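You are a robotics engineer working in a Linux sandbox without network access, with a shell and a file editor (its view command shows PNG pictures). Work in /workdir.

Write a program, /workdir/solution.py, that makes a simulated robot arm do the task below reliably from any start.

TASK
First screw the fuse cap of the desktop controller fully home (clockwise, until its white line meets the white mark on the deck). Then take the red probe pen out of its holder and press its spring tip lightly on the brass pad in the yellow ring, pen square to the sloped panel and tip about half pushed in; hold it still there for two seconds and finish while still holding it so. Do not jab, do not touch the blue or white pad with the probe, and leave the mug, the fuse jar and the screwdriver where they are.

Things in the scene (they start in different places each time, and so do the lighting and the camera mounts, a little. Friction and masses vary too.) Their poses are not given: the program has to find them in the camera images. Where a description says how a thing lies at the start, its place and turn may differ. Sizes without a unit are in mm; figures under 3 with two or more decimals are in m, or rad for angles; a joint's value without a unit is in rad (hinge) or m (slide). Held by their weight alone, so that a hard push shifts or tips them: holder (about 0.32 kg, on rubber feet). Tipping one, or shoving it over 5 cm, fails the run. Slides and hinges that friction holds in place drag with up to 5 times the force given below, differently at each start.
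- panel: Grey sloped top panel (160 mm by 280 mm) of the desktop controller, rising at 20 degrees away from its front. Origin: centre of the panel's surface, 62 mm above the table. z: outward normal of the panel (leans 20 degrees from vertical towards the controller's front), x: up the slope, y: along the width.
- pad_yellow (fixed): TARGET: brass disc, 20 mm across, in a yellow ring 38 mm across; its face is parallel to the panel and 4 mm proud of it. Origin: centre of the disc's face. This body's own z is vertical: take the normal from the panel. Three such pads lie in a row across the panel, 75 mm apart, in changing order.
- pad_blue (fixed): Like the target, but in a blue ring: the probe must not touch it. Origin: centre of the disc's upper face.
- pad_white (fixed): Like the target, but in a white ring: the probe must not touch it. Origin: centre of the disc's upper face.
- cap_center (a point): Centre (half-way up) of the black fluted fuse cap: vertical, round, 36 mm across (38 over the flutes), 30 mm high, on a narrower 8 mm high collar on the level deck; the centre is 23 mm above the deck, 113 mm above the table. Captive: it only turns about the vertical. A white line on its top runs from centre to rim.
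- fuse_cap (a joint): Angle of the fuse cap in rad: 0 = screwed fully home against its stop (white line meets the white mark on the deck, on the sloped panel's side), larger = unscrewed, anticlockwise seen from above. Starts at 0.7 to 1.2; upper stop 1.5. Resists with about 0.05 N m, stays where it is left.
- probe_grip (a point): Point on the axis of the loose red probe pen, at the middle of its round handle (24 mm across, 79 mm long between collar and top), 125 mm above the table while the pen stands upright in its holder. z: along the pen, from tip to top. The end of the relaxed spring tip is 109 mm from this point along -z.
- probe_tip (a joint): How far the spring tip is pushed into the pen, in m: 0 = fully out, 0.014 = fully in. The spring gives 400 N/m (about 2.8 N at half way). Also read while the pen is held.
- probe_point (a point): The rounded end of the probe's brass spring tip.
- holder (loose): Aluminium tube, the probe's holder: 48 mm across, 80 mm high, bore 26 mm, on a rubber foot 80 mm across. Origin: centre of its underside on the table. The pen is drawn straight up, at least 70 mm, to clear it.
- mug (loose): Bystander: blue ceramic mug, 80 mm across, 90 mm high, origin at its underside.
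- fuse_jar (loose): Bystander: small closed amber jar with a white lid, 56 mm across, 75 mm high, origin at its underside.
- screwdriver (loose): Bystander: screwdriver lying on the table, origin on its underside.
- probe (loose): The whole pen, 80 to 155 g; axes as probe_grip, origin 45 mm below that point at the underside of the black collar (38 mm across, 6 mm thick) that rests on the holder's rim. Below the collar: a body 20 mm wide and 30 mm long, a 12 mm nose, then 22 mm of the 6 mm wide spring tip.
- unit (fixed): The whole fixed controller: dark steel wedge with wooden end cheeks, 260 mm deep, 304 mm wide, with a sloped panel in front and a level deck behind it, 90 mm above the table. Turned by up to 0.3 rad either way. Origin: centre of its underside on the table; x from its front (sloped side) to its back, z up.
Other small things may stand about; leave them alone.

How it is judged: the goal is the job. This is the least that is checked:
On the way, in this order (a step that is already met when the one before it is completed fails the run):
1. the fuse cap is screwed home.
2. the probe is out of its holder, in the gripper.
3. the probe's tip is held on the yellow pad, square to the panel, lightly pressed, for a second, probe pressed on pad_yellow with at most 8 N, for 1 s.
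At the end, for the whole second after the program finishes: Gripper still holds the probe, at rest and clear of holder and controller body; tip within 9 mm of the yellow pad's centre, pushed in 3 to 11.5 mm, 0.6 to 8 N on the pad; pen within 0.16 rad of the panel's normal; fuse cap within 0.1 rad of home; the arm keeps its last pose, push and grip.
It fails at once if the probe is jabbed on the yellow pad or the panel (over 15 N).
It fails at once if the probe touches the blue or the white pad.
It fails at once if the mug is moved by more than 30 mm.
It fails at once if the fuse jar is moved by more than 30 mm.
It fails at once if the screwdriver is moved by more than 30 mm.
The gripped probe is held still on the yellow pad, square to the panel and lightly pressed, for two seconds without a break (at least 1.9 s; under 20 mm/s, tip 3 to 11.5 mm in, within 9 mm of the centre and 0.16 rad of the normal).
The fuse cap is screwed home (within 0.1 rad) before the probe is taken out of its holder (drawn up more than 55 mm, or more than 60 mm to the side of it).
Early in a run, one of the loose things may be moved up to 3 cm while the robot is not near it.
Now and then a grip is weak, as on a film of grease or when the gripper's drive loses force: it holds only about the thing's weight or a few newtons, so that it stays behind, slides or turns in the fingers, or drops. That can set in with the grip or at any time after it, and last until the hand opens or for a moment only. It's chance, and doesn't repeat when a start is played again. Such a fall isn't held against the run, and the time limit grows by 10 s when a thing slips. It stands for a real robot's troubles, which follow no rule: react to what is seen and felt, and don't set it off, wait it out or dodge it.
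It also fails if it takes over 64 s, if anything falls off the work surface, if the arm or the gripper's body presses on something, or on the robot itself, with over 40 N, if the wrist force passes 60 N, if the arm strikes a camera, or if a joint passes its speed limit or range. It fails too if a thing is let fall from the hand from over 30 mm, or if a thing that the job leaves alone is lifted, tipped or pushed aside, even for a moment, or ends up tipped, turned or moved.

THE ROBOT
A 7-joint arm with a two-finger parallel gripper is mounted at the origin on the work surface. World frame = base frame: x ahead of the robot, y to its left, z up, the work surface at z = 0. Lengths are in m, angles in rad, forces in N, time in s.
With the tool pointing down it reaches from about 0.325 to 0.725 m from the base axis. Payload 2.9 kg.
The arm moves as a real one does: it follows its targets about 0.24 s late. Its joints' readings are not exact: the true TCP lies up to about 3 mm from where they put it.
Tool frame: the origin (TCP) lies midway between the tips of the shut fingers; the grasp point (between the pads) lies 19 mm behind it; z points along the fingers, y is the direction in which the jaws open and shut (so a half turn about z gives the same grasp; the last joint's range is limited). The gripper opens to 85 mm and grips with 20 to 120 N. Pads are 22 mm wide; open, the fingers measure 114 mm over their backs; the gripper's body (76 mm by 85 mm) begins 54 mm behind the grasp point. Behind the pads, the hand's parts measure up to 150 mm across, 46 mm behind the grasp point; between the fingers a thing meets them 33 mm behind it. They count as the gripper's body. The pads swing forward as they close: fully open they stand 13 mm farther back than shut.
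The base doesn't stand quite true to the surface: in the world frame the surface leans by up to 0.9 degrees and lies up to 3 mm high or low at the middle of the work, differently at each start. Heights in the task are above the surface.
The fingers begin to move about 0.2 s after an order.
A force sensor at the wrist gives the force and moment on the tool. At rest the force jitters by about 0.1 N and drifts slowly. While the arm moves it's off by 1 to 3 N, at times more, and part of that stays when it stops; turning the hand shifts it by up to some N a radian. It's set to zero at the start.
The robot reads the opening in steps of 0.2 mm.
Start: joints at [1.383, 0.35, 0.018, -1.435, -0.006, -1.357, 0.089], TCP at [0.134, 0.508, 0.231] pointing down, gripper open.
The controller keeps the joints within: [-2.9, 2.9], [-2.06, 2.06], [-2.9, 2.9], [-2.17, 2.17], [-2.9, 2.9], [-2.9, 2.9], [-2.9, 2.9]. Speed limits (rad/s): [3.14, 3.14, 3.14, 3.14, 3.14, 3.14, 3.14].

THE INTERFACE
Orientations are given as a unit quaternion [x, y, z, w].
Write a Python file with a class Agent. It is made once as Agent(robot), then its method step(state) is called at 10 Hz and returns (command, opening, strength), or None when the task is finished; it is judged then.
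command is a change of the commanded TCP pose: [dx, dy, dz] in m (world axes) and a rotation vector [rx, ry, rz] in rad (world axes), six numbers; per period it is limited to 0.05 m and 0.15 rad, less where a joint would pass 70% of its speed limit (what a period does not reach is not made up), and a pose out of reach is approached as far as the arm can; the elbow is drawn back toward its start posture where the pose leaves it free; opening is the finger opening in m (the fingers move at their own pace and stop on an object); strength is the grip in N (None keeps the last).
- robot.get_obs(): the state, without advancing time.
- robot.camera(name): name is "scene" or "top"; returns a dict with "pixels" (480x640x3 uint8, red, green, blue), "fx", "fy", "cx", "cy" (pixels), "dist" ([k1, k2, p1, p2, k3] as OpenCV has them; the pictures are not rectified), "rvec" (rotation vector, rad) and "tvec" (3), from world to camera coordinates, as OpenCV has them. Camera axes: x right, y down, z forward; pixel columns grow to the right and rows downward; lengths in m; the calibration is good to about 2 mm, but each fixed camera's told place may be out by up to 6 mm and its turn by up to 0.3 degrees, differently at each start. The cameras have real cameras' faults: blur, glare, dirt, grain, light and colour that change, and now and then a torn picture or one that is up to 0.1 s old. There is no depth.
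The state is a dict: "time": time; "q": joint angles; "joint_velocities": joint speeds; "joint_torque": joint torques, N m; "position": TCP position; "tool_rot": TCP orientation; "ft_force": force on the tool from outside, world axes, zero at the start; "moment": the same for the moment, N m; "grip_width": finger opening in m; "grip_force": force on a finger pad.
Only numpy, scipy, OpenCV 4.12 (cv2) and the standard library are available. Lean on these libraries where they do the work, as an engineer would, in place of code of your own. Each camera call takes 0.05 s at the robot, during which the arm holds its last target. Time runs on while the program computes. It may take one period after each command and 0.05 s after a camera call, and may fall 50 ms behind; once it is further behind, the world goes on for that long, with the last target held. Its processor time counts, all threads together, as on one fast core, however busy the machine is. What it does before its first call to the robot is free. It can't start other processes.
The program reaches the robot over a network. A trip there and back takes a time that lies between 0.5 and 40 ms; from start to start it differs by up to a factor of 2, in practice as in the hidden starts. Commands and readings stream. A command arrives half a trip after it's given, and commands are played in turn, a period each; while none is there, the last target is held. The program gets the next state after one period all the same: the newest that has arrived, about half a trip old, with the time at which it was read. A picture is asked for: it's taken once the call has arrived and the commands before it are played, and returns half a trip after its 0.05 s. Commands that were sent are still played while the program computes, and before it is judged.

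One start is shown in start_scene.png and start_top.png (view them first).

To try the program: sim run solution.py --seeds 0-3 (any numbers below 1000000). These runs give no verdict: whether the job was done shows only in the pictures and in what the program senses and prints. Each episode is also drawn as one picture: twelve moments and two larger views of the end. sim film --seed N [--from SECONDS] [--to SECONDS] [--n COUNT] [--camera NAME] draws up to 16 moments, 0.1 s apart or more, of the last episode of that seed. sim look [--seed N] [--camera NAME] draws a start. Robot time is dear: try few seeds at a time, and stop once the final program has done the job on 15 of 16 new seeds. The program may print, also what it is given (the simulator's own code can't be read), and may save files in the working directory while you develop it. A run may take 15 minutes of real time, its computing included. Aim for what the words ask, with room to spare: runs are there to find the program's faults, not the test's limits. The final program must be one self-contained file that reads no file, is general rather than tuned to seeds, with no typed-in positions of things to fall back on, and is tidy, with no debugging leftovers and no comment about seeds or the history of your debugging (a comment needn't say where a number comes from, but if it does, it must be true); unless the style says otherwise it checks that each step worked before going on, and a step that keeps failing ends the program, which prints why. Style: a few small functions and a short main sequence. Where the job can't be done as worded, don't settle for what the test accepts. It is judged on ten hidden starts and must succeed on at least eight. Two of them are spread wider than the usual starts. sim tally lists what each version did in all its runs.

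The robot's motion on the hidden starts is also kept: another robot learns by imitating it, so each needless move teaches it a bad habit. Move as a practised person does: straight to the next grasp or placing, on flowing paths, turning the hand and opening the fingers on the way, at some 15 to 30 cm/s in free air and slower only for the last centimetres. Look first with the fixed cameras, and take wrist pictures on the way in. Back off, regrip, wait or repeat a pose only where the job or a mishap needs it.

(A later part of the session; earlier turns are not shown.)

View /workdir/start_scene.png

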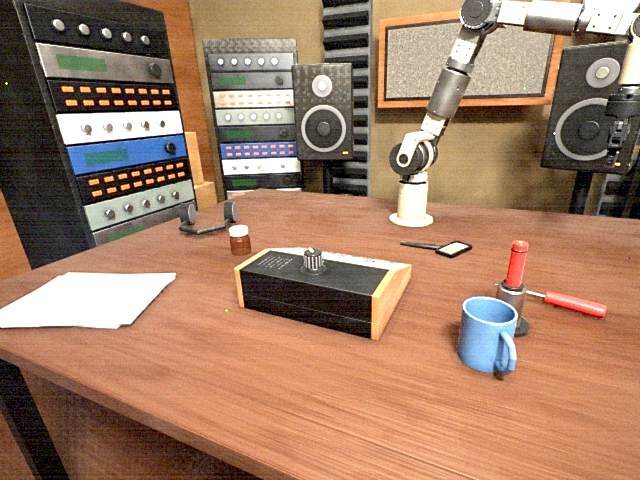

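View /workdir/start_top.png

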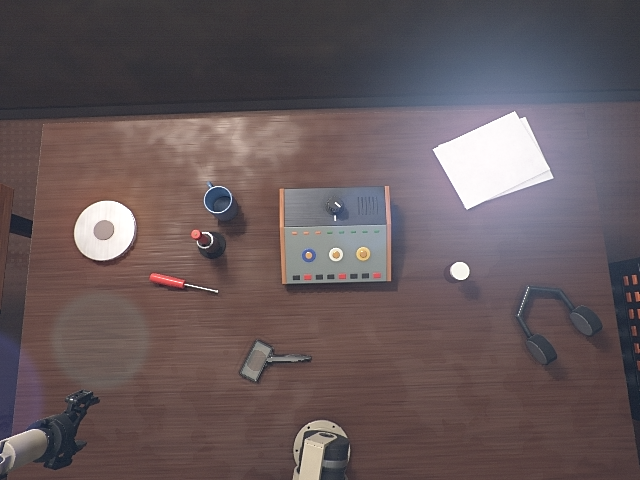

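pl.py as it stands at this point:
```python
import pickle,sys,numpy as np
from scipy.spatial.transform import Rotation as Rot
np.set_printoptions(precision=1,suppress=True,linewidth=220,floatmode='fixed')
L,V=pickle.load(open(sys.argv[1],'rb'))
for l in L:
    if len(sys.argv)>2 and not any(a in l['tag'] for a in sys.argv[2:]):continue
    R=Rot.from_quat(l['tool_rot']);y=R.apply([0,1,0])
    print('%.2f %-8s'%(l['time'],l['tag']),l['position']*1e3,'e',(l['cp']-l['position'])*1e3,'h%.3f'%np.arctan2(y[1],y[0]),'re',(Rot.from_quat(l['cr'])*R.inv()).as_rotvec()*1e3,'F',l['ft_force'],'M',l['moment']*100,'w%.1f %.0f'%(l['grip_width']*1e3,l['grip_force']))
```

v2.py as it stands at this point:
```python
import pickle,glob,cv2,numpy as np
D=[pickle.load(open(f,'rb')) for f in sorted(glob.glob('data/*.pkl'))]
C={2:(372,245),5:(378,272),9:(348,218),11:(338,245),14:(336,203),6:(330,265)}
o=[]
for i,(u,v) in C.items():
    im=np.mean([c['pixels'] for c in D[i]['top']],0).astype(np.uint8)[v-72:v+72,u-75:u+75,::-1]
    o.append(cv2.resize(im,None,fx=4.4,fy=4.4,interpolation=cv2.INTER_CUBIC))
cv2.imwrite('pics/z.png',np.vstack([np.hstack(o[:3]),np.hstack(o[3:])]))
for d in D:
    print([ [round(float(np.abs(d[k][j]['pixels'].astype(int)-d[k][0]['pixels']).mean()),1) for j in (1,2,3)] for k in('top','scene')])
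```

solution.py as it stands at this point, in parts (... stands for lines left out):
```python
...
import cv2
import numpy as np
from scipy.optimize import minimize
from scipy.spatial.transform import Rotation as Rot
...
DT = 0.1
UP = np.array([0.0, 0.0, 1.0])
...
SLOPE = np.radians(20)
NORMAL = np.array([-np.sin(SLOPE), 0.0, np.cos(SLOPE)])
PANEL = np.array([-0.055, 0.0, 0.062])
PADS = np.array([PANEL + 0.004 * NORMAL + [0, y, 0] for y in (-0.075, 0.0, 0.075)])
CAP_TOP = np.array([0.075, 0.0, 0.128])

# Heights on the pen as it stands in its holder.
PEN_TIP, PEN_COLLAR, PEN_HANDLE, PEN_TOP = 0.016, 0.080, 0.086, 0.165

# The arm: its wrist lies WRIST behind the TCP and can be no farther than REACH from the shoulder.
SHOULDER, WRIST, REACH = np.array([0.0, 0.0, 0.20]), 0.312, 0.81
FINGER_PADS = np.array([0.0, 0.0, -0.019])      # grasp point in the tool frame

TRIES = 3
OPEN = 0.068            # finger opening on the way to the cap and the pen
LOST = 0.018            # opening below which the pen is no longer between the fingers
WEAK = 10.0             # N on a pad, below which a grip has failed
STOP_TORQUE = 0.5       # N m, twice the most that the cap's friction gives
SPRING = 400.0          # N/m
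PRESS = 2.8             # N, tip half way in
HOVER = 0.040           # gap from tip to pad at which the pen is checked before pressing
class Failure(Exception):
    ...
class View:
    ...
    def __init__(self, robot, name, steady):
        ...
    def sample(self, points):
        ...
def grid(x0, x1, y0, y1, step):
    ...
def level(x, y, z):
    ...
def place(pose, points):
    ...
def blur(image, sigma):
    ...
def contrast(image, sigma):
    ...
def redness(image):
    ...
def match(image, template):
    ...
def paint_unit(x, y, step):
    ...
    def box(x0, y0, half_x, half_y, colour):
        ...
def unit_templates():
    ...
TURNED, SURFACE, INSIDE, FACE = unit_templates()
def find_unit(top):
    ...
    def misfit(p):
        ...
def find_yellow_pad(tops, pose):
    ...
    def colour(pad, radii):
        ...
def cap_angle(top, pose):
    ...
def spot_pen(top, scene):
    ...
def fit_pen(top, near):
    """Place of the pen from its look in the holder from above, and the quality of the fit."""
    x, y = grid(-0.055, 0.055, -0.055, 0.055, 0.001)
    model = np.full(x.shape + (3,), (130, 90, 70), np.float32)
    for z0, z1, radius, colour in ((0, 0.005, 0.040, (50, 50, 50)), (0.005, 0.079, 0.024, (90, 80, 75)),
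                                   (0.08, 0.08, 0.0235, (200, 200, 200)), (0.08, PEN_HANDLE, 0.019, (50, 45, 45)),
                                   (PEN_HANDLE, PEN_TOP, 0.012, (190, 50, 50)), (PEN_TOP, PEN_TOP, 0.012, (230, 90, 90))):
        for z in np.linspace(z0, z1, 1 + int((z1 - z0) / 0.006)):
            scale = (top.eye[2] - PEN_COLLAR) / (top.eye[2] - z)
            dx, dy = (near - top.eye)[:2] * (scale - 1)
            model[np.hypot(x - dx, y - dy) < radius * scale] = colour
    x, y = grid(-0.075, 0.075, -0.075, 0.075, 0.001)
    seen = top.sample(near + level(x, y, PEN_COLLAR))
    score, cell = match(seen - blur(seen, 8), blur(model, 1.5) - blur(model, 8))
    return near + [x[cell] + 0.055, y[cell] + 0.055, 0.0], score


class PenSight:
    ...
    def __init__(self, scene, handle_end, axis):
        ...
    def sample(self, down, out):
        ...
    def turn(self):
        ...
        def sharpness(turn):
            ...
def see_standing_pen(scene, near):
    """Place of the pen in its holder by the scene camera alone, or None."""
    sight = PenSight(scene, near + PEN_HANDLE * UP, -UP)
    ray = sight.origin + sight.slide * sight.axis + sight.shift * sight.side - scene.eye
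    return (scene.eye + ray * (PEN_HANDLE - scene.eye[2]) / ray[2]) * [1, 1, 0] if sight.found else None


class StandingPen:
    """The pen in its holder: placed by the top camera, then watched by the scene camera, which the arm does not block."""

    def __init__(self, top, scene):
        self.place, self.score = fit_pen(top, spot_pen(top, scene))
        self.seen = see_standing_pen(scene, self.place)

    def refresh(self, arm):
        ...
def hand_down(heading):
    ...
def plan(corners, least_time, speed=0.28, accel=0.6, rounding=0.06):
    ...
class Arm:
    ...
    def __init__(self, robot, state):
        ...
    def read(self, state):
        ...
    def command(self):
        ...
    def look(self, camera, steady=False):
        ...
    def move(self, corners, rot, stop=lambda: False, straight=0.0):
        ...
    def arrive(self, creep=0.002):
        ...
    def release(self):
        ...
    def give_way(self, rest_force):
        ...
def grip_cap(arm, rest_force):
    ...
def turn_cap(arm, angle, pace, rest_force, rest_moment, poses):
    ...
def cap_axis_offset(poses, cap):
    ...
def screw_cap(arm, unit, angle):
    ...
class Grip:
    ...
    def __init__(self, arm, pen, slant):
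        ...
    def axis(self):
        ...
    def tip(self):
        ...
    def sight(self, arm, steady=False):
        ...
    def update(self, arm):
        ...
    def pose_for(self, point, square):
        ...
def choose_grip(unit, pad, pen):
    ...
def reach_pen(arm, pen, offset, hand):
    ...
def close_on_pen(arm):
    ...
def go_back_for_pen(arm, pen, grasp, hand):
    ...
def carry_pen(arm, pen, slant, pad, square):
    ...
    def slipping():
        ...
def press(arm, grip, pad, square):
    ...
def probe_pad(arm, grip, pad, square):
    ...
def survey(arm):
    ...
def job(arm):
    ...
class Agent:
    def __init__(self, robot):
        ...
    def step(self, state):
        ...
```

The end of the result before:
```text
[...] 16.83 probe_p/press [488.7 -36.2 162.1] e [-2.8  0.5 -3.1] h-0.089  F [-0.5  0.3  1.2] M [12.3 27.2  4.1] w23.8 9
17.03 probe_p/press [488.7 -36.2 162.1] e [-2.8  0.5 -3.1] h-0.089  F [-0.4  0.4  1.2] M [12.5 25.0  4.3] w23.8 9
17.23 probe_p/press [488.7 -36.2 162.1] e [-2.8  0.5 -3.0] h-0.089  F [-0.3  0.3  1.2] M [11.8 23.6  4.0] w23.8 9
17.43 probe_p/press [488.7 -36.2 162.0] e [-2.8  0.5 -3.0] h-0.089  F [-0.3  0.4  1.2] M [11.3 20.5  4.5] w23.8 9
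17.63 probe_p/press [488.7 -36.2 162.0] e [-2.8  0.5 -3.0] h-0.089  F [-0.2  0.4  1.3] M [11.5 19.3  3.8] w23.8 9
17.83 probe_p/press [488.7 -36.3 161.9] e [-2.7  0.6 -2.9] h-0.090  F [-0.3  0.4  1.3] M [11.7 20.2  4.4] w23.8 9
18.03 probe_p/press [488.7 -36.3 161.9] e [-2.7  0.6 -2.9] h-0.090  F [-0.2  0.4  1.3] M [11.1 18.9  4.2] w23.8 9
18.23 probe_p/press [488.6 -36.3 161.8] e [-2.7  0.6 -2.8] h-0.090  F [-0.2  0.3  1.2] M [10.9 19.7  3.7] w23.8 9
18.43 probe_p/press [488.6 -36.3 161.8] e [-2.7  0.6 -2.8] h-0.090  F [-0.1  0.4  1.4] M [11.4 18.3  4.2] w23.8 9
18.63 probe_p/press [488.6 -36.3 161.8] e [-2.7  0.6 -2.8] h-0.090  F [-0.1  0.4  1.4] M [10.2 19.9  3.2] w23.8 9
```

```bash
cd /workdir; sed -i 's/.0237/.02425/' emB.py; cat solution.py hook.py emB.py > devB.py; rm logs/*; sim run devB.py --seeds 18 | grep -v cpu; python3 pl.py logs/* probe | cut -c1-175 | sed 's/re \[[^]]*\]//' | awk 'NR%3==0'
```

```bash
cd /workdir; sed -n '/- moving/,$p' solution.py
```

```text
seed 18: ran (24.37 s, 0.07 s of it while the program computed)
  peaks (forces smoothed over 0.04 s; joint_speed as a share of its limit): {'wrist_N': 17.03, 'joint_speed': 0.33}
  printed:
    0.0 sight True 0.001 0.001
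    slant 0.0 tilt 0.3490658503988651
    7.7 sight True 0.001 0.001
    11.8 sight True 0.003 0.001
    15.2 sight False 0.052 0.015
    15.2 sight False 0.052 0.011
    stopped: the tip did not come to rest on the pad
    logs/17053_497.pkl F [-0.216  -0.0009  0.5594] qmax [1.38 0.63 0.48 2.07 0.28 1.44 1.94]
seed 18 drawn, picture: /workdir/pics/film_40_18.png
1 run
15.05 probe_p/arrive [ 373.0 -174.4  216.0] e [-0.7 -2.5 -9.9] h-0.252  F [-0.1 -0.5  0.4] M [ 6.3 25.5  0.6] w24.2 0
15.56 probe_p/press [ 373.5 -175.9  211.8] e [  2.5  -2.5 -19.1] h-0.254  F [-0.3  0.4  0.6] M [ 5.4 25.4  1.1] w24.2 0
15.86 probe_p/press [ 378.0 -175.2  199.7] e [  3.1  -5.9 -26.2] h-0.249  F [-0.7  0.2  0.7] M [ 6.3 25.0  1.0] w24.2 0
16.16 probe_p/press [ 382.0 -178.4  182.3] e [ -0.0  -4.1 -14.5] h-0.251  F [ 0.1  0.3 -0.1] M [ 6.6 25.3  1.7] w24.2 0
16.46 probe_p/press [ 384.3 -179.0  174.7] e [-2.3 -4.1 -8.4] h-0.248  F [-0.3  0.2  0.2] M [ 5.5 26.1  0.4] w24.2 0
16.76 probe_p/press [ 384.7 -179.2  172.1] e [-2.0 -5.1 -9.6] h-0.247  F [-0.3 -0.1 -0.1] M [ 6.5 25.5  1.4] w24.2 0
17.06 probe_p/press [ 384.3 -182.1  168.7] e [-0.5 -2.5 -9.5] h-0.251  F [-0.1  0.1  0.4] M [ 6.2 25.3  1.0] w24.2 0
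17.36 probe_p/press [ 385.2 -182.9  165.3] e [-0.2 -2.1 -9.6] h-0.252  F [0.0 0.2 0.4] M [ 7.6 25.0  0.3] w24.2 0
17.66 probe_p/press [ 386.4 -183.4  161.8] e [-0.2 -1.8 -9.2] h-0.253  F [-0.2  0.1  0.5] M [ 6.4 25.7  1.1] w24.2 0
17.96 probe_p/press [ 387.3 -184.0  158.6] e [ 0.1 -1.6 -9.6] h-0.254  F [0.1 0.2 0.4] M [ 6.8 25.3  0.9] w24.2 0
18.26 probe_p/press [ 388.5 -184.2  155.2] e [-0.1 -1.6 -9.1] h-0.253  F [-0.4 -0.2  0.6] M [ 6.9 25.4  1.2] w24.2 0
18.56 probe_p/press [ 389.9 -184.2  151.9] e [-0.2 -2.0 -9.6] h-0.252  F [-0.3  0.0  0.3] M [ 6.2 25.8  1.1] w24.2 0
18.86 probe_p/press [ 391.2 -184.4  148.4] e [-0.2 -2.1 -9.7] h-0.252  F [-0.3  0.1  0.1] M [ 6.4 25.3  0.3] w24.2 0
19.16 probe_p/press [ 392.4 -184.7  144.9] e [-0.2 -2.1 -9.5] h-0.252  F [0.1 0.2 0.5] M [ 6.5 25.5  0.4] w24.2 0
19.46 probe_p/press [ 393.7 -185.0  141.4] e [-0.2 -2.1 -9.6] h-0.252  F [0.1 0.1 0.5] M [ 6.5 25.3  1.2] w24.2 0
19.76 probe_p/press [ 394.9 -185.4  137.8] e [-0.2 -2.1 -9.5] h-0.252  F [ 0.1 -0.2  0.4] M [ 6.6 25.1  0.2] w24.2 0
20.06 probe_p/press [ 396.1 -185.7  134.4] e [-0.3 -2.1 -9.2] h-0.252  F [-0.1  0.1  0.5] M [ 6.5 25.4  1.4] w24.2 0
20.36 probe_p/press [ 397.3 -186.0  131.2] e [-0.2 -2.1 -9.7] h-0.252  F [0.2 0.0 0.3] M [ 6.7 25.3  2.1] w24.2 0
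20.66 probe_p/press [ 398.5 -186.3  127.7] e [-0.1 -2.1 -9.8] h-0.252  F [-0.2  0.3 -0.0] M [ 6.3 25.3  0.0] w24.2 0
20.96 probe_p/press [ 399.7 -186.6  124.2] e [-0.3 -2.1 -9.4] h-0.252  F [-0.5  0.1  0.4] M [ 6.9 24.9  0.6] w24.2 0
21.26 probe_p/press [ 401.0 -186.9  120.7] e [-0.3 -2.1 -9.4] h-0.252  F [-0.3  0.1  0.5] M [ 6.6 25.3  1.3] w24.2 0
21.56 probe_p/press [ 402.1 -187.2  117.4] e [-0.3 -2.1 -9.2] h-0.252  F [-0.3 -0.1  0.6] M [ 6.1 24.5  0.9] w24.2 0
21.86 probe_p/press [ 403.3 -187.5  114.1] e [-0.2 -2.1 -9.6] h-0.252  F [-0.1  0.1  0.5] M [ 6.3 25.0  1.0] w24.2 0
22.16 probe_p/press [ 404.5 -187.9  110.6] e [-0.1 -2.1 -9.8] h-0.252  F [-0.1 -0.2  0.2] M [ 7.2 25.3  1.0] w24.2 0
22.46 probe_p/press [ 405.8 -188.2  106.9] e [-0.2 -2.1 -9.5] h-0.252  F [0.2 0.5 0.5] M [ 6.6 25.3  1.1] w24.2 0
22.76 probe_p/press [ 407.0 -188.5  103.5] e [-0.1 -2.1 -9.9] h-0.252  F [-0.0  0.3  0.0] M [ 6.4 24.9  1.6] w24.2 0
```

```text
# ---------------------------------------------------------------- moving

def hand_down(heading):
    """Tool pointing down, with the jaws opening along the given heading."""
    return Rot.from_euler("z", heading + np.pi / 2) * Rot.from_euler("x", np.pi)


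def plan(corners, least_time, speed=0.28, accel=0.6, rounding=0.06):
    """Positions, one per period, along a polyline with rounded corners; and the way gone at each."""
    points, u = [corners[0]], np.linspace(0, 1, 20)[:, None]
    for before, corner, after in zip(corners, corners[1:], corners[2:]):
        into, out = (leg * min(0.5, rounding / (np.linalg.norm(leg) + 1e-9)) for leg in (before - corner, after - corner))
        points.extend(corner + (1 - u) ** 2 * into + u ** 2 * out)
    points = np.array(points + [corners[-1]])
    run = np.r_[0, np.cumsum(np.linalg.norm(np.diff(points, axis=0), axis=1) + 1e-9)]
    s = (np.arange(200) + 0.5) * run[-1] / 200
    pace = np.minimum(speed, np.sqrt(np.minimum(2 * accel * s, accel * (run[-1] - s))))
    clock = np.r_[0, np.cumsum(run[-1] / 200 / pace)]
    ticks = np.linspace(0, clock[-1], int(max(clock[-1], least_time) / DT) + 2)[1:]
    gone = np.interp(ticks, clock, np.linspace(0, run[-1], 201))
    return np.stack([np.interp(gone, run, p) for p in points.T], 1), gone


class Arm:
    """The newest readings and the commanded pose. Its generators yield once per period."""

    def __init__(self, robot, state):
        self.robot = robot
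        self.read(state)
        self.target, self.target_rot = self.position.copy(), self.rot
        self.sent, self.sent_rot = self.target, self.target_rot
        self.opening, self.strength = 0.085, 20.0

    def read(self, state):
        self.position, self.rot = np.array(state["position"]), Rot.from_quat(state["tool_rot"])
        self.force, self.moment = np.array(state["ft_force"]), np.array(state["moment"])
        self.width, self.squeeze = state["grip_width"], state["grip_force"]

    def command(self):
        """The next step towards the target, small enough for the controller to carry out in full."""
        wrist = self.target - self.target_rot.apply(WRIST * UP) - SHOULDER
        within_reach = self.target - wrist * max(1 - REACH / np.linalg.norm(wrist), 0)
        shift, turn = within_reach - self.sent, (self.target_rot * self.sent_rot.inv()).as_rotvec()
        shift, turn = (v * limit / max(np.linalg.norm(v), limit) for v, limit in ((shift, 0.035), (turn, 0.14)))
        self.sent, self.sent_rot = self.sent + shift, Rot.from_rotvec(turn) * self.sent_rot
        return np.r_[shift, turn], self.opening, self.strength

    def look(self, camera, steady=False):
        return View(self.robot, camera, steady)

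    def move(self, corners, rot, stop=lambda: False, straight=0.0):
        """Follow a path, turning the hand after its first `straight` metres. False if `stop` cut it short."""
        start, turn = self.target_rot, (rot * self.target_rot.inv()).as_rotvec()
        positions, gone = plan([self.target] + corners, least_time=1.2 * np.linalg.norm(turn))
        turning = np.cumsum(gone >= straight)
        shares = np.minimum(turning / (0.9 * turning[-1]), 1)
        for position, share in zip(positions, shares):
            self.target = position
            self.target_rot = Rot.from_rotvec(turn * share * share * (3 - 2 * share)) * start
            yield
            if stop():
                return False
        return True

    def arrive(self, creep=0.002):
        """Let the arm catch up with its target, until it moves less than `creep` in a period."""
        for _ in range(15):
            before = self.position
            yield
            if np.linalg.norm(self.position - before) < creep:
                return

    def release(self):
        self.opening = OPEN
        for _ in range(8):
            if self.width > 0.045:
                return
            yield

    def give_way(self, rest_force):
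        """Drift sideways with whatever pushes the hand; returns the push."""
        push = (self.force - rest_force) * [1, 1, 0]
        size = np.linalg.norm(push)
        if size > 1.5:
            self.target = self.target + push / size * min(8e-5 * (size - 1.5), 0.0015)
        return size


# ---------------------------------------------------------------- the fuse cap

def grip_cap(arm, rest_force):
    """Close gently, letting the fixed cap centre the hand."""
    arm.strength, arm.opening = 20.0, min(arm.opening, arm.width)
    for _ in range(40):
        if arm.give_way(rest_force) < 10:
            arm.opening = max(arm.opening - 0.004, 0.02)
        yield
        if arm.width < 0.028:
            raise Failure("the fingers closed without finding the fuse cap")
        if arm.width < 0.040 and (arm.squeeze > 12 or arm.opening < 0.021):
            break
    arm.strength, arm.opening = 50.0, 0.0


def turn_cap(arm, angle, pace, rest_force, rest_moment, poses):
    """Turn clockwise until the stop is felt, noting the hand's poses. False if the grip slips."""
    start, turned = arm.target_rot, 0.0
    while turned < angle + 0.45 and (turned < 0.2 or arm.squeeze > WEAK):
        turned += np.clip(0.5 * (angle - 0.05 - turned), 0.03, min(pace * DT, 0.03 + turned))
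        arm.target_rot = Rot.from_euler("z", -turned) * start
        arm.give_way(rest_force)
        yield
        if arm.width < 0.040:
            poses.append((arm.position, arm.rot))
        if arm.moment[2] - rest_moment[2] > STOP_TORQUE:
            lead = (arm.rot * arm.target_rot.inv()).as_rotvec()[2]
            arm.target_rot = Rot.from_euler("z", lead) * arm.target_rot
            return True
    return False


def cap_axis_offset(poses, cap):
    """True place of the cap less its seen place: its axis lies midway between the jaws in every pose."""
    jaws = np.array([rot.apply([0, 1, 0])[:2] for _, rot in poses])
    gaps = np.array([jaw @ (position - cap)[:2] for jaw, (position, _) in zip(jaws, poses)])
    return np.r_[np.linalg.solve(jaws.T @ jaws + 0.1 * np.eye(2), jaws.T @ gaps), 0.0]


def screw_cap(arm, unit, angle):
    """Screw the cap home and let go of it. Returns the correction to the top camera's positions."""
    cap, hand = place(unit, CAP_TOP - 0.025 * UP), hand_down(unit[2] + 0.35)
    arm.opening = OPEN
    yield from arm.move([cap + 0.10 * UP, cap], hand)
    yield from arm.arrive(0.004)
    rest_force, rest_moment, poses = arm.force, arm.moment, []
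    for attempt in range(TRIES):
        yield from grip_cap(arm, rest_force)
        pace = 0.5 if attempt else 1.0      # rad/s; after a slip the stop may come at any angle
        if (yield from turn_cap(arm, angle, pace, rest_force, rest_moment, poses)):
            arm.opening = OPEN
            yield
            return cap_axis_offset(poses, cap)
        print("the cap slipped in the fingers: gripping again")
        yield from arm.release()
        yield from arm.move([arm.target], hand)
    raise Failure("the fuse cap's stop was never felt")


# ---------------------------------------------------------------- the probe pen

class Grip:
    """Where the pen is in the hand: the lower end of its handle and its turn about y, in the tool frame."""

    def __init__(self, arm, pen, slant):
        self.handle_end = arm.rot.inv().apply(pen + PEN_HANDLE * UP - arm.position) * [1, 0, 1]
        self.turn, self.camera_error = slant, np.zeros(3)
        sight = self.sight(arm)
        if sight.found:
            self.camera_error = sight.slide * sight.axis + sight.shift * sight.side

    def axis(self):
        return np.array([np.sin(self.turn), 0, np.cos(self.turn)])

    def tip(self):
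        return self.handle_end + (PEN_HANDLE - PEN_TIP) * self.axis()

    def sight(self, arm, steady=False):
        expected = arm.position + arm.rot.apply(self.handle_end) + self.camera_error
        return PenSight(arm.look("scene", steady), expected, arm.rot.apply(self.axis()))

    def update(self, arm):
        """Follow any slip that the scene camera shows. True if the pen has turned between the pads."""
        sight = self.sight(arm)
        if not sight.found or max(abs(sight.slide), abs(sight.shift)) > 0.004:
            sight = self.sight(arm, steady=True)
        if not sight.found:
            return False
        self.handle_end = self.handle_end + sight.slide * self.axis()
        # A turn swings the handle's end aside, and shows only if the pads' plane faces the camera.
        across = np.cross([0, 1, 0], self.axis())
        facing = sight.side @ arm.rot.apply(across)
        turn = sight.turn() / facing if abs(facing) > 0.5 and abs(sight.shift) > 0.0025 else 0.0
        if abs(turn) < 0.06:
            return False
        self.handle_end, self.turn = self.handle_end + across * sight.shift / facing, self.turn + turn
        return True

    def pose_for(self, point, square):
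        """Hand pose that puts the tip at the point with the pen along the z axis of `square`."""
        rot = square * Rot.from_euler("y", -self.turn)
        return point - rot.apply(self.tip()), rot


def choose_grip(unit, pad, pen):
    """The pen's orientation in the holder and on the pad, and the slant at which to grip it.

    Normally the jaws open along the slope, so that the tilted pen rests on a finger. For a pad near the
    base the elbow cannot fold far enough for that: there the pen is gripped at a slant, which keeps the
    hand more upright on the pad. Only if the pen stands too far out for that slant does the pen lean.
    """
    wrist = pad + (WRIST + 0.104) * place([0, 0, unit[2]], NORMAL)
    lack = 0.288 - np.linalg.norm(wrist[:2])
    heading = slant = lean = 0.0
    if lack > 0:
        heading = -np.pi / 2
        slant = max(min(lack + 0.01, 0.725 - np.linalg.norm(pen)), 0) / (WRIST - 0.019)
        lean = np.clip((lack - 0.005 - slant * (WRIST - 0.019)) / (WRIST + 0.104), 0, 0.08)
    return hand_down(unit[2] + heading), Rot.from_euler("yz", [lean - SLOPE, unit[2]]) * hand_down(heading), slant


def reach_pen(arm, pen, offset, hand):
    """Bring the open fingers around the pen's handle."""
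    for _ in range(TRIES):
        if not pen.refresh(arm):
            continue
        yield from arm.release()
        grasp = pen.place + offset + 0.139 * UP - hand.apply(FINGER_PADS)
        rise, rest = arm.target * [1, 1, 0] + 0.20 * UP, arm.force
        if (yield from arm.move([rise, grasp + 0.10 * UP, grasp], hand, stop=lambda: np.linalg.norm(arm.force - rest) > 10)):
            yield from arm.arrive(0.005)
            return
        print("the hand met something on the way to the pen: looking again")
        arm.target = arm.position + 0.005 * UP
        yield from arm.move([arm.target + 0.08 * UP], arm.target_rot)
    raise Failure("the pen was not found or could not be reached")


def close_on_pen(arm):
    arm.opening, arm.strength = 0.0, 60.0
    for _ in range(12):
        width = arm.width
        yield
        if arm.width < 0.030 and width - arm.width < 0.001:
            return


def go_back_for_pen(arm, pen, grasp, hand):
    """After a weak grip: end with open fingers around the pen again, if it is still in its holder."""
    if arm.width > LOST:
        arm.target = grasp
        yield from arm.release()
    else:
        arm.target = np.r_[arm.sent[:2], max(arm.position[2], (arm.sent[2] + arm.position[2]) / 2)]
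        yield from arm.release()
        seen = see_standing_pen(arm.look("scene", steady=True), pen)
        if seen is None or np.linalg.norm(seen - pen) > 0.05:
            raise Failure("the pen fell out of the hand and is not in its holder")
        yield from arm.move([np.r_[grasp[:2], arm.target[2]], grasp], hand)
    yield from arm.arrive(0.003)


def carry_pen(arm, pen, slant, pad, square):
    """Grip the pen, draw it out and bring it above the pad. Returns the grip."""
    grasp, hand = arm.target, arm.target_rot

    def slipping():
        # Once the pen has risen, opening would drop it: it is then carried on for as long as it stays.
        return arm.width < LOST or (arm.squeeze < WEAK and arm.target[2] - grasp[2] < 0.04)

    for _ in range(TRIES):
        yield from close_on_pen(arm)
        grip = Grip(arm, pen, slant)
        hover, rot = grip.pose_for(pad - square.apply(HOVER * UP), square)
        corners = [grasp + 0.15 * UP, hover - square.apply(0.04 * UP), hover]
        if not slipping() and (yield from arm.move(corners, rot, stop=slipping, straight=0.11)):
            return grip
        print("the grip on the pen is weak: gripping again")
        yield from go_back_for_pen(arm, pen, grasp, hand)
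    raise Failure("the pen could not be drawn from its holder")


def press(arm, grip, pad, square):
    """Ease the tip onto the pad and keep the spring half in until it has been still for 2.5 s."""
    inward = square.apply(UP)
    rest = zero = arm.force @ inward
    lead, still = 0.0, 0
    for _ in range(200):
        miss = pad - arm.position - arm.rot.apply(grip.tip())
        gap = miss @ inward
        if gap > 0.012:
            zero = np.clip(zero + 0.4 * (arm.force @ inward - zero), rest - 1, rest + 1)
        push = zero - arm.force @ inward
        if arm.width < LOST:
            raise Failure("the pen fell out of the hand")
        if gap < -0.07:
            break
        # `lead` is the travel that has been ordered and that the lagging arm has yet to make.
        to_go = (PRESS - push) / SPRING + (max(gap - 0.007, 0) if push < 1.5 else 0) - lead
        settled = abs(PRESS - push) < (0.7 if still else 0.3) and abs(lead) < 0.0005
        step = 0.0 if settled else np.clip(0.45 * to_go, -0.003, 0.007)
        lead = 0.7 * lead + step
        arm.target = arm.target + step * inward
        if gap > 0.004 and push < 0.7:
            arm.target = arm.target + 0.12 * (miss - gap * inward)
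        still = still + 1 if settled else 0
        if still >= 25:
            return
        yield
    raise Failure("the tip did not come to rest on the pad")


def probe_pad(arm, grip, pad, square):
    """Press on the pad, starting afresh if the pen turns in the fingers."""
    yield from arm.arrive()
    turned = grip.update(arm)
    for _ in range(TRIES):
        if turned:
            print("the pen turned in the fingers: lining it up again")
            hover, rot = grip.pose_for(pad - square.apply(HOVER * UP), square)
            yield from arm.move([arm.target - square.apply(0.02 * UP), hover], rot, straight=0.015)
            yield from arm.arrive()
        yield from press(arm, grip, pad, square)
        turned = grip.update(arm)
        if not turned:
            return
    raise Failure("the pen keeps turning in the fingers")


# ---------------------------------------------------------------- the job

def survey(arm):
    """Find the controller and the pen before the arm moves into the picture."""
    for _ in range(TRIES):
        top, scene = arm.look("top", steady=True), arm.look("scene", steady=True)
        unit, score = find_unit(top)
        pen = StandingPen(top, scene)
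        if score > 0.35 and pen.score > 0.4:
            return top, unit, pen
    raise Failure("the controller or the pen was not found")


def job(arm):
    first, unit, pen = survey(arm)
    angle = np.clip(cap_angle(first, unit)[0], 0.7, 1.2)
    upright, square, slant = choose_grip(unit, find_yellow_pad([first], unit), pen.place)

    for _ in range(TRIES):
        offset = yield from screw_cap(arm, unit, angle)
        yield from reach_pen(arm, pen, offset, upright * Rot.from_euler("y", -slant))
        second = arm.look("top")
        angle, clarity = cap_angle(second, unit)
        if angle < 0.25 or clarity < 0.6:
            break
        print("the cap's line is short of its mark: turning it again")
        yield from arm.move([arm.target + 0.10 * UP], arm.target_rot)
    else:
        raise Failure("the fuse cap does not go home")

    pad = find_yellow_pad([first, second], unit) + offset
    grip = yield from carry_pen(arm, pen.place + offset, slant, pad, square)
    yield from probe_pad(arm, grip, pad, square)


class Agent:
    def __init__(self, robot):
        self.robot, self.arm = robot, None

    def step(self, state):
        if self.arm is None:
            self.arm = Arm(self.robot, state)
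            self.steps = job(self.arm)
        self.arm.read(state)
        try:
            next(self.steps)
        except StopIteration:
            return None
        except Failure as why:
            print("stopped:", why)
            return None
        return self.arm.command()
```

```bash
cd /workdir; python3 - <<'E'
s=open('solution.py').read()
def rep(a,b):
    global s
    assert s.count(a)==1,a
    s=s.replace(a,b)
rep('''        if not sight.found:
            return False
        self.handle_end''','''        if not sight.found:
            if arm.squeeze < WEAK:
                raise Failure("the pen is neither seen nor felt in the hand")
            return False
        self.handle_end''')
rep("PEN_TIP, PEN_COLLAR, PEN_HANDLE, PEN_TOP = 0.016, 0.080, 0.086, 0.165","PEN_TIP, PEN_COLLAR, PEN_HANDLE, PEN_GRIP, PEN_TOP = 0.016, 0.080, 0.086, 0.139, 0.165")
rep("offset + 0.139 * UP","offset + PEN_GRIP * UP")
rep('''    wrist = pad + (WRIST + 0.104) * place([0, 0, unit[2]], NORMAL)
    lack = 0.288 - np.linalg.norm(wrist[:2])
''','''    hand_length = WRIST + FINGER_PADS[2]
    whole_length = hand_length + PEN_GRIP - PEN_TIP
    wrist = pad + whole_length * place([0, 0, unit[2]], NORMAL)
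    lack = WRIST_NEAR - np.linalg.norm(wrist[:2])
''')
rep("0.725 - np.linalg.norm(pen)), 0) / (WRIST - 0.019)","WRIST_FAR - np.linalg.norm(pen)), 0) / hand_length")
rep("slant * (WRIST - 0.019)) / (WRIST + 0.104)","slant * hand_length) / whole_length")
rep("FINGER_PADS = np","WRIST_NEAR, WRIST_FAR = 0.288, 0.725            # its usable distances from the base axis at working height\nFINGER_PADS = np")
rep('''        into, out = (leg * min(0.5, rounding / (np.linalg.norm(leg) + 1e-9)) for leg in (before - corner, after - corner))
''','''        legs = before - corner, after - corner
        into, out = (leg * min(0.5, rounding / (np.linalg.norm(leg) + 1e-9)) for leg in legs)
''')
rep('''        rise, rest = arm.target * [1, 1, 0] + 0.20 * UP, arm.force
        if (yield from arm.move([rise, grasp + 0.10 * UP, grasp], hand, stop''','''        corners, rest = [arm.target * [1, 1, 0] + 0.20 * UP, grasp + 0.10 * UP, grasp], arm.force
        if (yield from arm.move(corners, hand, stop''')
rep('''"""The pen in its holder: placed by the top camera, then watched by the scene camera, which the arm does not block."""''','''"""The pen in its holder: placed by the top camera, then watched by the scene camera while the arm hides it."""''')
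rep('''    for z0, z1, radius, colour in ((0, 0.005, 0.040, (50, 50, 50)), (0.005, 0.079, 0.024, (90, 80, 75)),
                                   (0.08, 0.08, 0.0235, (200, 200, 200)), (0.08, PEN_HANDLE, 0.019, (50, 45, 45)),
                                   (PEN_HANDLE, PEN_TOP, 0.012, (190, 50, 50)), (PEN_TOP, PEN_TOP, 0.012, (230, 90, 90))):
''','''    for z0, z1, radius, colour in ((0.0, 0.005, 0.040, (50, 50, 50)),                   # foot
                                   (0.005, 0.079, 0.024, (90, 80, 75)),                 # tube
                                   (PEN_COLLAR, PEN_COLLAR, 0.0235, (200, 200, 200)),   # rim
                                   (PEN_COLLAR, PEN_HANDLE, 0.019, (50, 45, 45)),       # collar
                                   (PEN_HANDLE, PEN_TOP, 0.012, (190, 50, 50)),         # handle
                                   (PEN_TOP, PEN_TOP, 0.012, (230, 90, 90))):           # its top
''')
rep('''        if still >= 25:
''','''        if still >= 25:
            print(f"holding the tip on the yellow pad with {push:.1f} N")
''')
open('solution.py','w').write(s)
E
awk 'length>120' solution.py
cat > chk.py <<'E'
import pickle,glob,cv2,numpy as np,sys,os
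from scipy.spatial.transform import Rotation as Rot
o=[]
for f in sorted(glob.glob('logs/*'),key=os.path.getmtime)[-int(sys.argv[1]):]:
    L,(shots,calls)=pickle.load(open(f,'rb'));S=[c for n,t,c,_ in shots if n=='scene'][-3:];T=[c for n,t,c,_ in shots if n=='top'][-1]
    pad=[r for n,t,r,a in calls if n=='find_yellow_pad'][-1]
    def crop(c,im,a,b,w,k):
        u,v=cv2.projectPoints(pad[None],c['rvec'],c['tvec'],np.array([[c['fx'],0,c['cx']],[0,c['fy'],c['cy']],[0,0,1]]),c['dist'])[0].ravel().astype(int)
        return cv2.resize(im[v-a:v+b,u-w:u+w,::-1],None,fx=k,fy=k,interpolation=cv2.INTER_CUBIC)
    im=np.vstack([crop(S[0],np.median([c['pixels'] for c in S],0).astype(np.uint8),50,14,30,8),crop(T,T['pixels'],65,15,60,4)])
    cv2.putText(im,f[-7:-4],(5,25),0,.9,(0,255,0),2);o.append(im)
    P=[l for l in L if 'press' in l['tag']];n=-Rot.from_quat(L[-1]['tool_rot']).apply([0,0,1])
    F=np.array([l['ft_force']@n for l in P]);Z=np.array([l['position']@n for l in P])*1e3
    if len(P)>30:
        z=np.median(F[(Z>Z[-1]+10)&(Z<Z[-1]+25)]);h=F[-25:]-z
        k=(F-z>.6)&(F-z<2.2);zc=np.median(Z[k]+(F[k]-z)/.4)
        print(f,'hold F %.1f..%.1f depth %.1f tilt %.3f vmax %.0f minsq %.0f'%(h.min(),h.max(),zc-Z[-1],np.arccos(n[2]),np.linalg.norm(np.diff([l['position'] for l in P[-25:]],axis=0),axis=1).max()*1e4,min(l['grip_force'] for l in L if 'probe' in l['tag'] or 'carry_p/move' in l['tag'])),'Mz %.2f'%max(l['moment'][2] for l in L))
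o+=[o[0]*0]*(-len(o)%4)
cv2.imwrite('pics/z.png',np.vstack([np.hstack(o[i:i+4]) for i in range(0,len(o),4)]))
E
rm logs/*; cat solution.py hook.py > dev.py; sim run dev.py --seeds 100-107 | grep -v -e drawn -e 'sight True' -e standing -e yellow_pad; python3 chk.py 8
```

View /workdir/pics/z.png

```text
seed 100: ran (21.78 s, 0.11 s of it while the program computed)
  peaks (forces smoothed over 0.04 s; joint_speed as a share of its limit): {'wrist_N': 17.49, 'joint_speed': 0.3}
  printed:
    0.0 find_unit (array([ 0.5614, -0.1915, -0.2722]), np.float64(0.6978157758712769)) cpu 0.22
    0.0 fit_pen (array([0.547, 0.314, 0.   ]), 0.7632607221603394) cpu 0.02
    0.0 cap_angle (np.float64(0.9399999999999993), 0.9188563823699951) cpu 0.04
    slant 0.0 tilt 0.3490658503988658
    7.7 cap_axis_offset [0.003  0.0096 0.    ] cpu 0.00
    11.3 cap_angle (np.float64(0.01999999999999985), 0.9064444899559021) cpu 0.04
    holding the tip on the yellow pad with 2.5 N
    logs/17171_561.pkl F [-1.0161  0.5361  1.3292] qmax [1.39 0.8  0.33 1.94 0.12 1.5  1.94]
seed 101: ran (21.09 s, 0.12 s of it while the program computed)
  peaks (forces smoothed over 0.04 s; joint_speed as a share of its limit): {'wrist_N': 15.51, 'joint_speed': 0.33}
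  printed:
    0.0 find_unit (array([ 0.4985, -0.1873,  0.0553]), np.float64(0.6996687650680542)) cpu 0.21
    0.0 fit_pen (array([0.532, 0.156, 0.   ]), 0.8328869938850403) cpu 0.02
    0.0 cap_angle (np.float64(0.8599999999999994), 0.9153245091438293) cpu 0.04
    slant 0.0 tilt 0.3490658503988658
    7.5 cap_axis_offset [-0.0007  0.0019  0.    ] cpu 0.00
    10.6 cap_angle (np.float64(-0.10000000000000009), 0.8768501877784729) cpu 0.04
    holding the tip on the yellow pad with 2.7 N
    logs/17168_498.pkl F [-1.7524  0.0132  0.7893] qmax [1.38 0.65 0.36 1.86 0.35 1.4  2.47]
seed 102: ran (21.33 s, 0.15 s of it while the program computed)
  peaks (forces smoothed over 0.04 s; joint_speed as a share of its limit): {'wrist_N': 27.32, 'joint_speed': 0.32}
  printed:
    0.0 find_unit (array([ 0.5876, -0.0451, -0.1228]), np.float64(0.722515881061554)) cpu 0.25
    0.0 fit_pen (array([0.467, 0.214, 0.   ]), 0.8294898867607117) cpu 0.02
    0.0 cap_angle (np.float64(0.9399999999999993), 0.8801230788230896) cpu 0.04
    slant 0.0 tilt 0.3490658503988651
    8.1 cap_axis_offset [-0.0055 -0.0018  0.    ] cpu 0.00
    11.0 cap_angle (np.float64(-0.06000000000000011), 0.8527905941009521) cpu 0.04
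    holding the tip on the yellow pad with 2.8 N
    logs/17169_587.pkl F [-0.2397  0.2585  2.4036] qmax [1.38 0.77 0.21 1.95 0.15 1.43 1.83]
seed 103: ran (22.28 s, 0.09 s of it while the program computed)
  peaks (forces smoothed over 0.04 s; joint_speed as a share of its limit): {'wrist_N': 24.32, 'joint_speed': 0.33}
  printed:
    0.0 find_unit (array([ 0.5814, -0.1655,  0.2155]), np.float64(0.6987282633781433)) cpu 0.23
    0.0 fit_pen (array([0.453, 0.331, 0.   ]), 0.7668305039405823) cpu 0.02
    0.0 cap_angle (np.float64(1.219999999999999), 0.8741669654846191) cpu 0.04
    slant 0.0 tilt 0.34906585039886645
    7.7 cap_axis_offset [ 0.0006 -0.0083  0.    ] cpu 0.00
    11.3 cap_angle (np.float64(0.01999999999999985), 0.82744300365448) cpu 0.06
    holding the tip on the yellow pad with 2.4 N
    logs/17171_581.pkl F [-1.0252  0.3567  0.5141] qmax [1.38 0.81 0.29 1.77 0.33 1.45 2.41]
seed 104: ran (24.74 s, 0.1 s of it while the program computed)
  peaks (forces smoothed over 0.04 s; joint_speed as a share of its limit): {'wrist_N': 20.97, 'joint_speed': 0.34}
  printed:
    0.0 find_unit (array([ 0.5502, -0.1009, -0.2233]), np.float64(0.7138033509254456)) cpu 0.21
    0.0 fit_pen (array([0.496, 0.336, 0.   ]), 0.8666905760765076) cpu 0.02
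    0.0 cap_angle (np.float64(0.8599999999999994), 0.8793395161628723) cpu 0.04
    slant 0.0 tilt 0.3490658503988661
    7.3 cap_axis_offset [ 0.0059 -0.0008  0.    ] cpu 0.00
    10.7 cap_angle (np.float64(-0.06000000000000011), 0.8580560684204102) cpu 0.04
    holding the tip on the yellow pad with 2.7 N
    logs/17245_550.pkl F [-0.2911 -0.0888  2.5599] qmax [1.39 0.73 0.28 1.99 0.15 1.45 1.85]
seed 105: ran (22.77 s, 0.13 s of it while the program computed)
  peaks (forces smoothed over 0.04 s; joint_speed as a share of its limit): {'wrist_N': 26.51, 'joint_speed': 0.36}
  printed:
    0.0 find_unit (array([ 0.5431, -0.105 ,  0.0041]), np.float64(0.6702619791030884)) cpu 0.27
    0.0 fit_pen (array([0.563, 0.356, 0.   ]), 0.7370177507400513) cpu 0.02
    0.0 cap_angle (np.float64(0.9399999999999993), 0.7992900609970093) cpu 0.05
    slant 0.0 tilt 0.34906585039886545
    7.9 cap_axis_offset [-0.0069 -0.0059  0.    ] cpu 0.00
    11.3 cap_angle (np.float64(-0.02000000000000013), 0.8042112588882446) cpu 0.04
    holding the tip on the yellow pad with 2.5 N
    logs/17232_543.pkl F [-1.3957  0.0742  1.6542] qmax [1.39 0.71 0.33 1.92 0.25 1.54 2.13]
seed 106: ran (22.2 s, 0.12 s of it while the program computed)
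  peaks (forces smoothed over 0.04 s; joint_speed as a share of its limit): {'wrist_N': 17.0, 'joint_speed': 0.3}
  printed:
    0.0 find_unit (array([ 0.5672, -0.1747, -0.0259]), np.float64(0.7827041149139404)) cpu 0.25
    0.0 fit_pen (array([0.572, 0.323, 0.   ]), 0.777721107006073) cpu 0.02
    0.0 cap_angle (np.float64(0.8999999999999992), 0.9187201857566833) cpu 0.04
    slant 0.0 tilt 0.3490658503988661
    7.5 cap_axis_offset [0.0003 0.0053 0.    ] cpu 0.00
    11.1 cap_angle (np.float64(0.01999999999999985), 0.9138501882553101) cpu 0.04
    holding the tip on the yellow pad with 2.6 N
    logs/17226_567.pkl F [-1.7624  0.1921  0.9618] qmax [1.38 0.78 0.29 1.96 0.12 1.53 2.13]
seed 107: ran (21.17 s, 0.09 s of it while the program computed)
  peaks (forces smoothed over 0.04 s; joint_speed as a share of its limit): {'wrist_N': 18.39, 'joint_speed': 0.33}
  printed:
    0.0 find_unit (array([ 0.5441, -0.1701,  0.1404]), np.float64(0.6611247658729553)) cpu 0.23
    0.0 fit_pen (array([0.431, 0.257, 0.   ]), 0.8133063316345215) cpu 0.02
    0.0 cap_angle (np.float64(0.8999999999999992), 0.7730350494384766) cpu 0.04
    slant 0.0 tilt 0.34906585039886545
    7.3 cap_axis_offset [0.0002 0.0079 0.    ] cpu 0.00
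    10.7 cap_angle (np.float64(-0.02000000000000013), 0.7261569499969482) cpu 0.04
    holding the tip on the yellow pad with 2.4 N
    logs/17225_544.pkl F [-0.8707  0.3529  1.2577] qmax [1.39 0.73 0.36 1.9  0.31 1.38 2.3 ]
8 run
logs/17168_498.pkl hold F 2.7..3.2 depth 7.1 tilt 0.351 vmax 4 minsq 59 Mz 1.39
logs/17169_587.pkl hold F 2.7..3.1 depth 7.6 tilt 0.355 vmax 1 minsq 59 Mz 1.32
logs/17171_581.pkl hold F 2.1..2.8 depth 5.3 tilt 0.350 vmax 4 minsq 59 Mz 1.45
logs/17171_561.pkl hold F 2.5..2.8 depth 6.6 tilt 0.355 vmax 3 minsq 58 Mz 1.00
logs/17225_544.pkl hold F 2.3..2.9 depth 6.3 tilt 0.356 vmax 4 minsq 58 Mz 1.23
logs/17226_567.pkl hold F 2.5..3.1 depth 6.4 tilt 0.355 vmax 2 minsq 59 Mz 1.14
logs/17232_543.pkl hold F 2.3..2.7 depth 6.5 tilt 0.350 vmax 3 minsq 58 Mz 1.56
logs/17245_550.pkl hold F 1.4..1.7 depth 4.1 tilt 0.350 vmax 2 minsq 8 Mz 1.41
```

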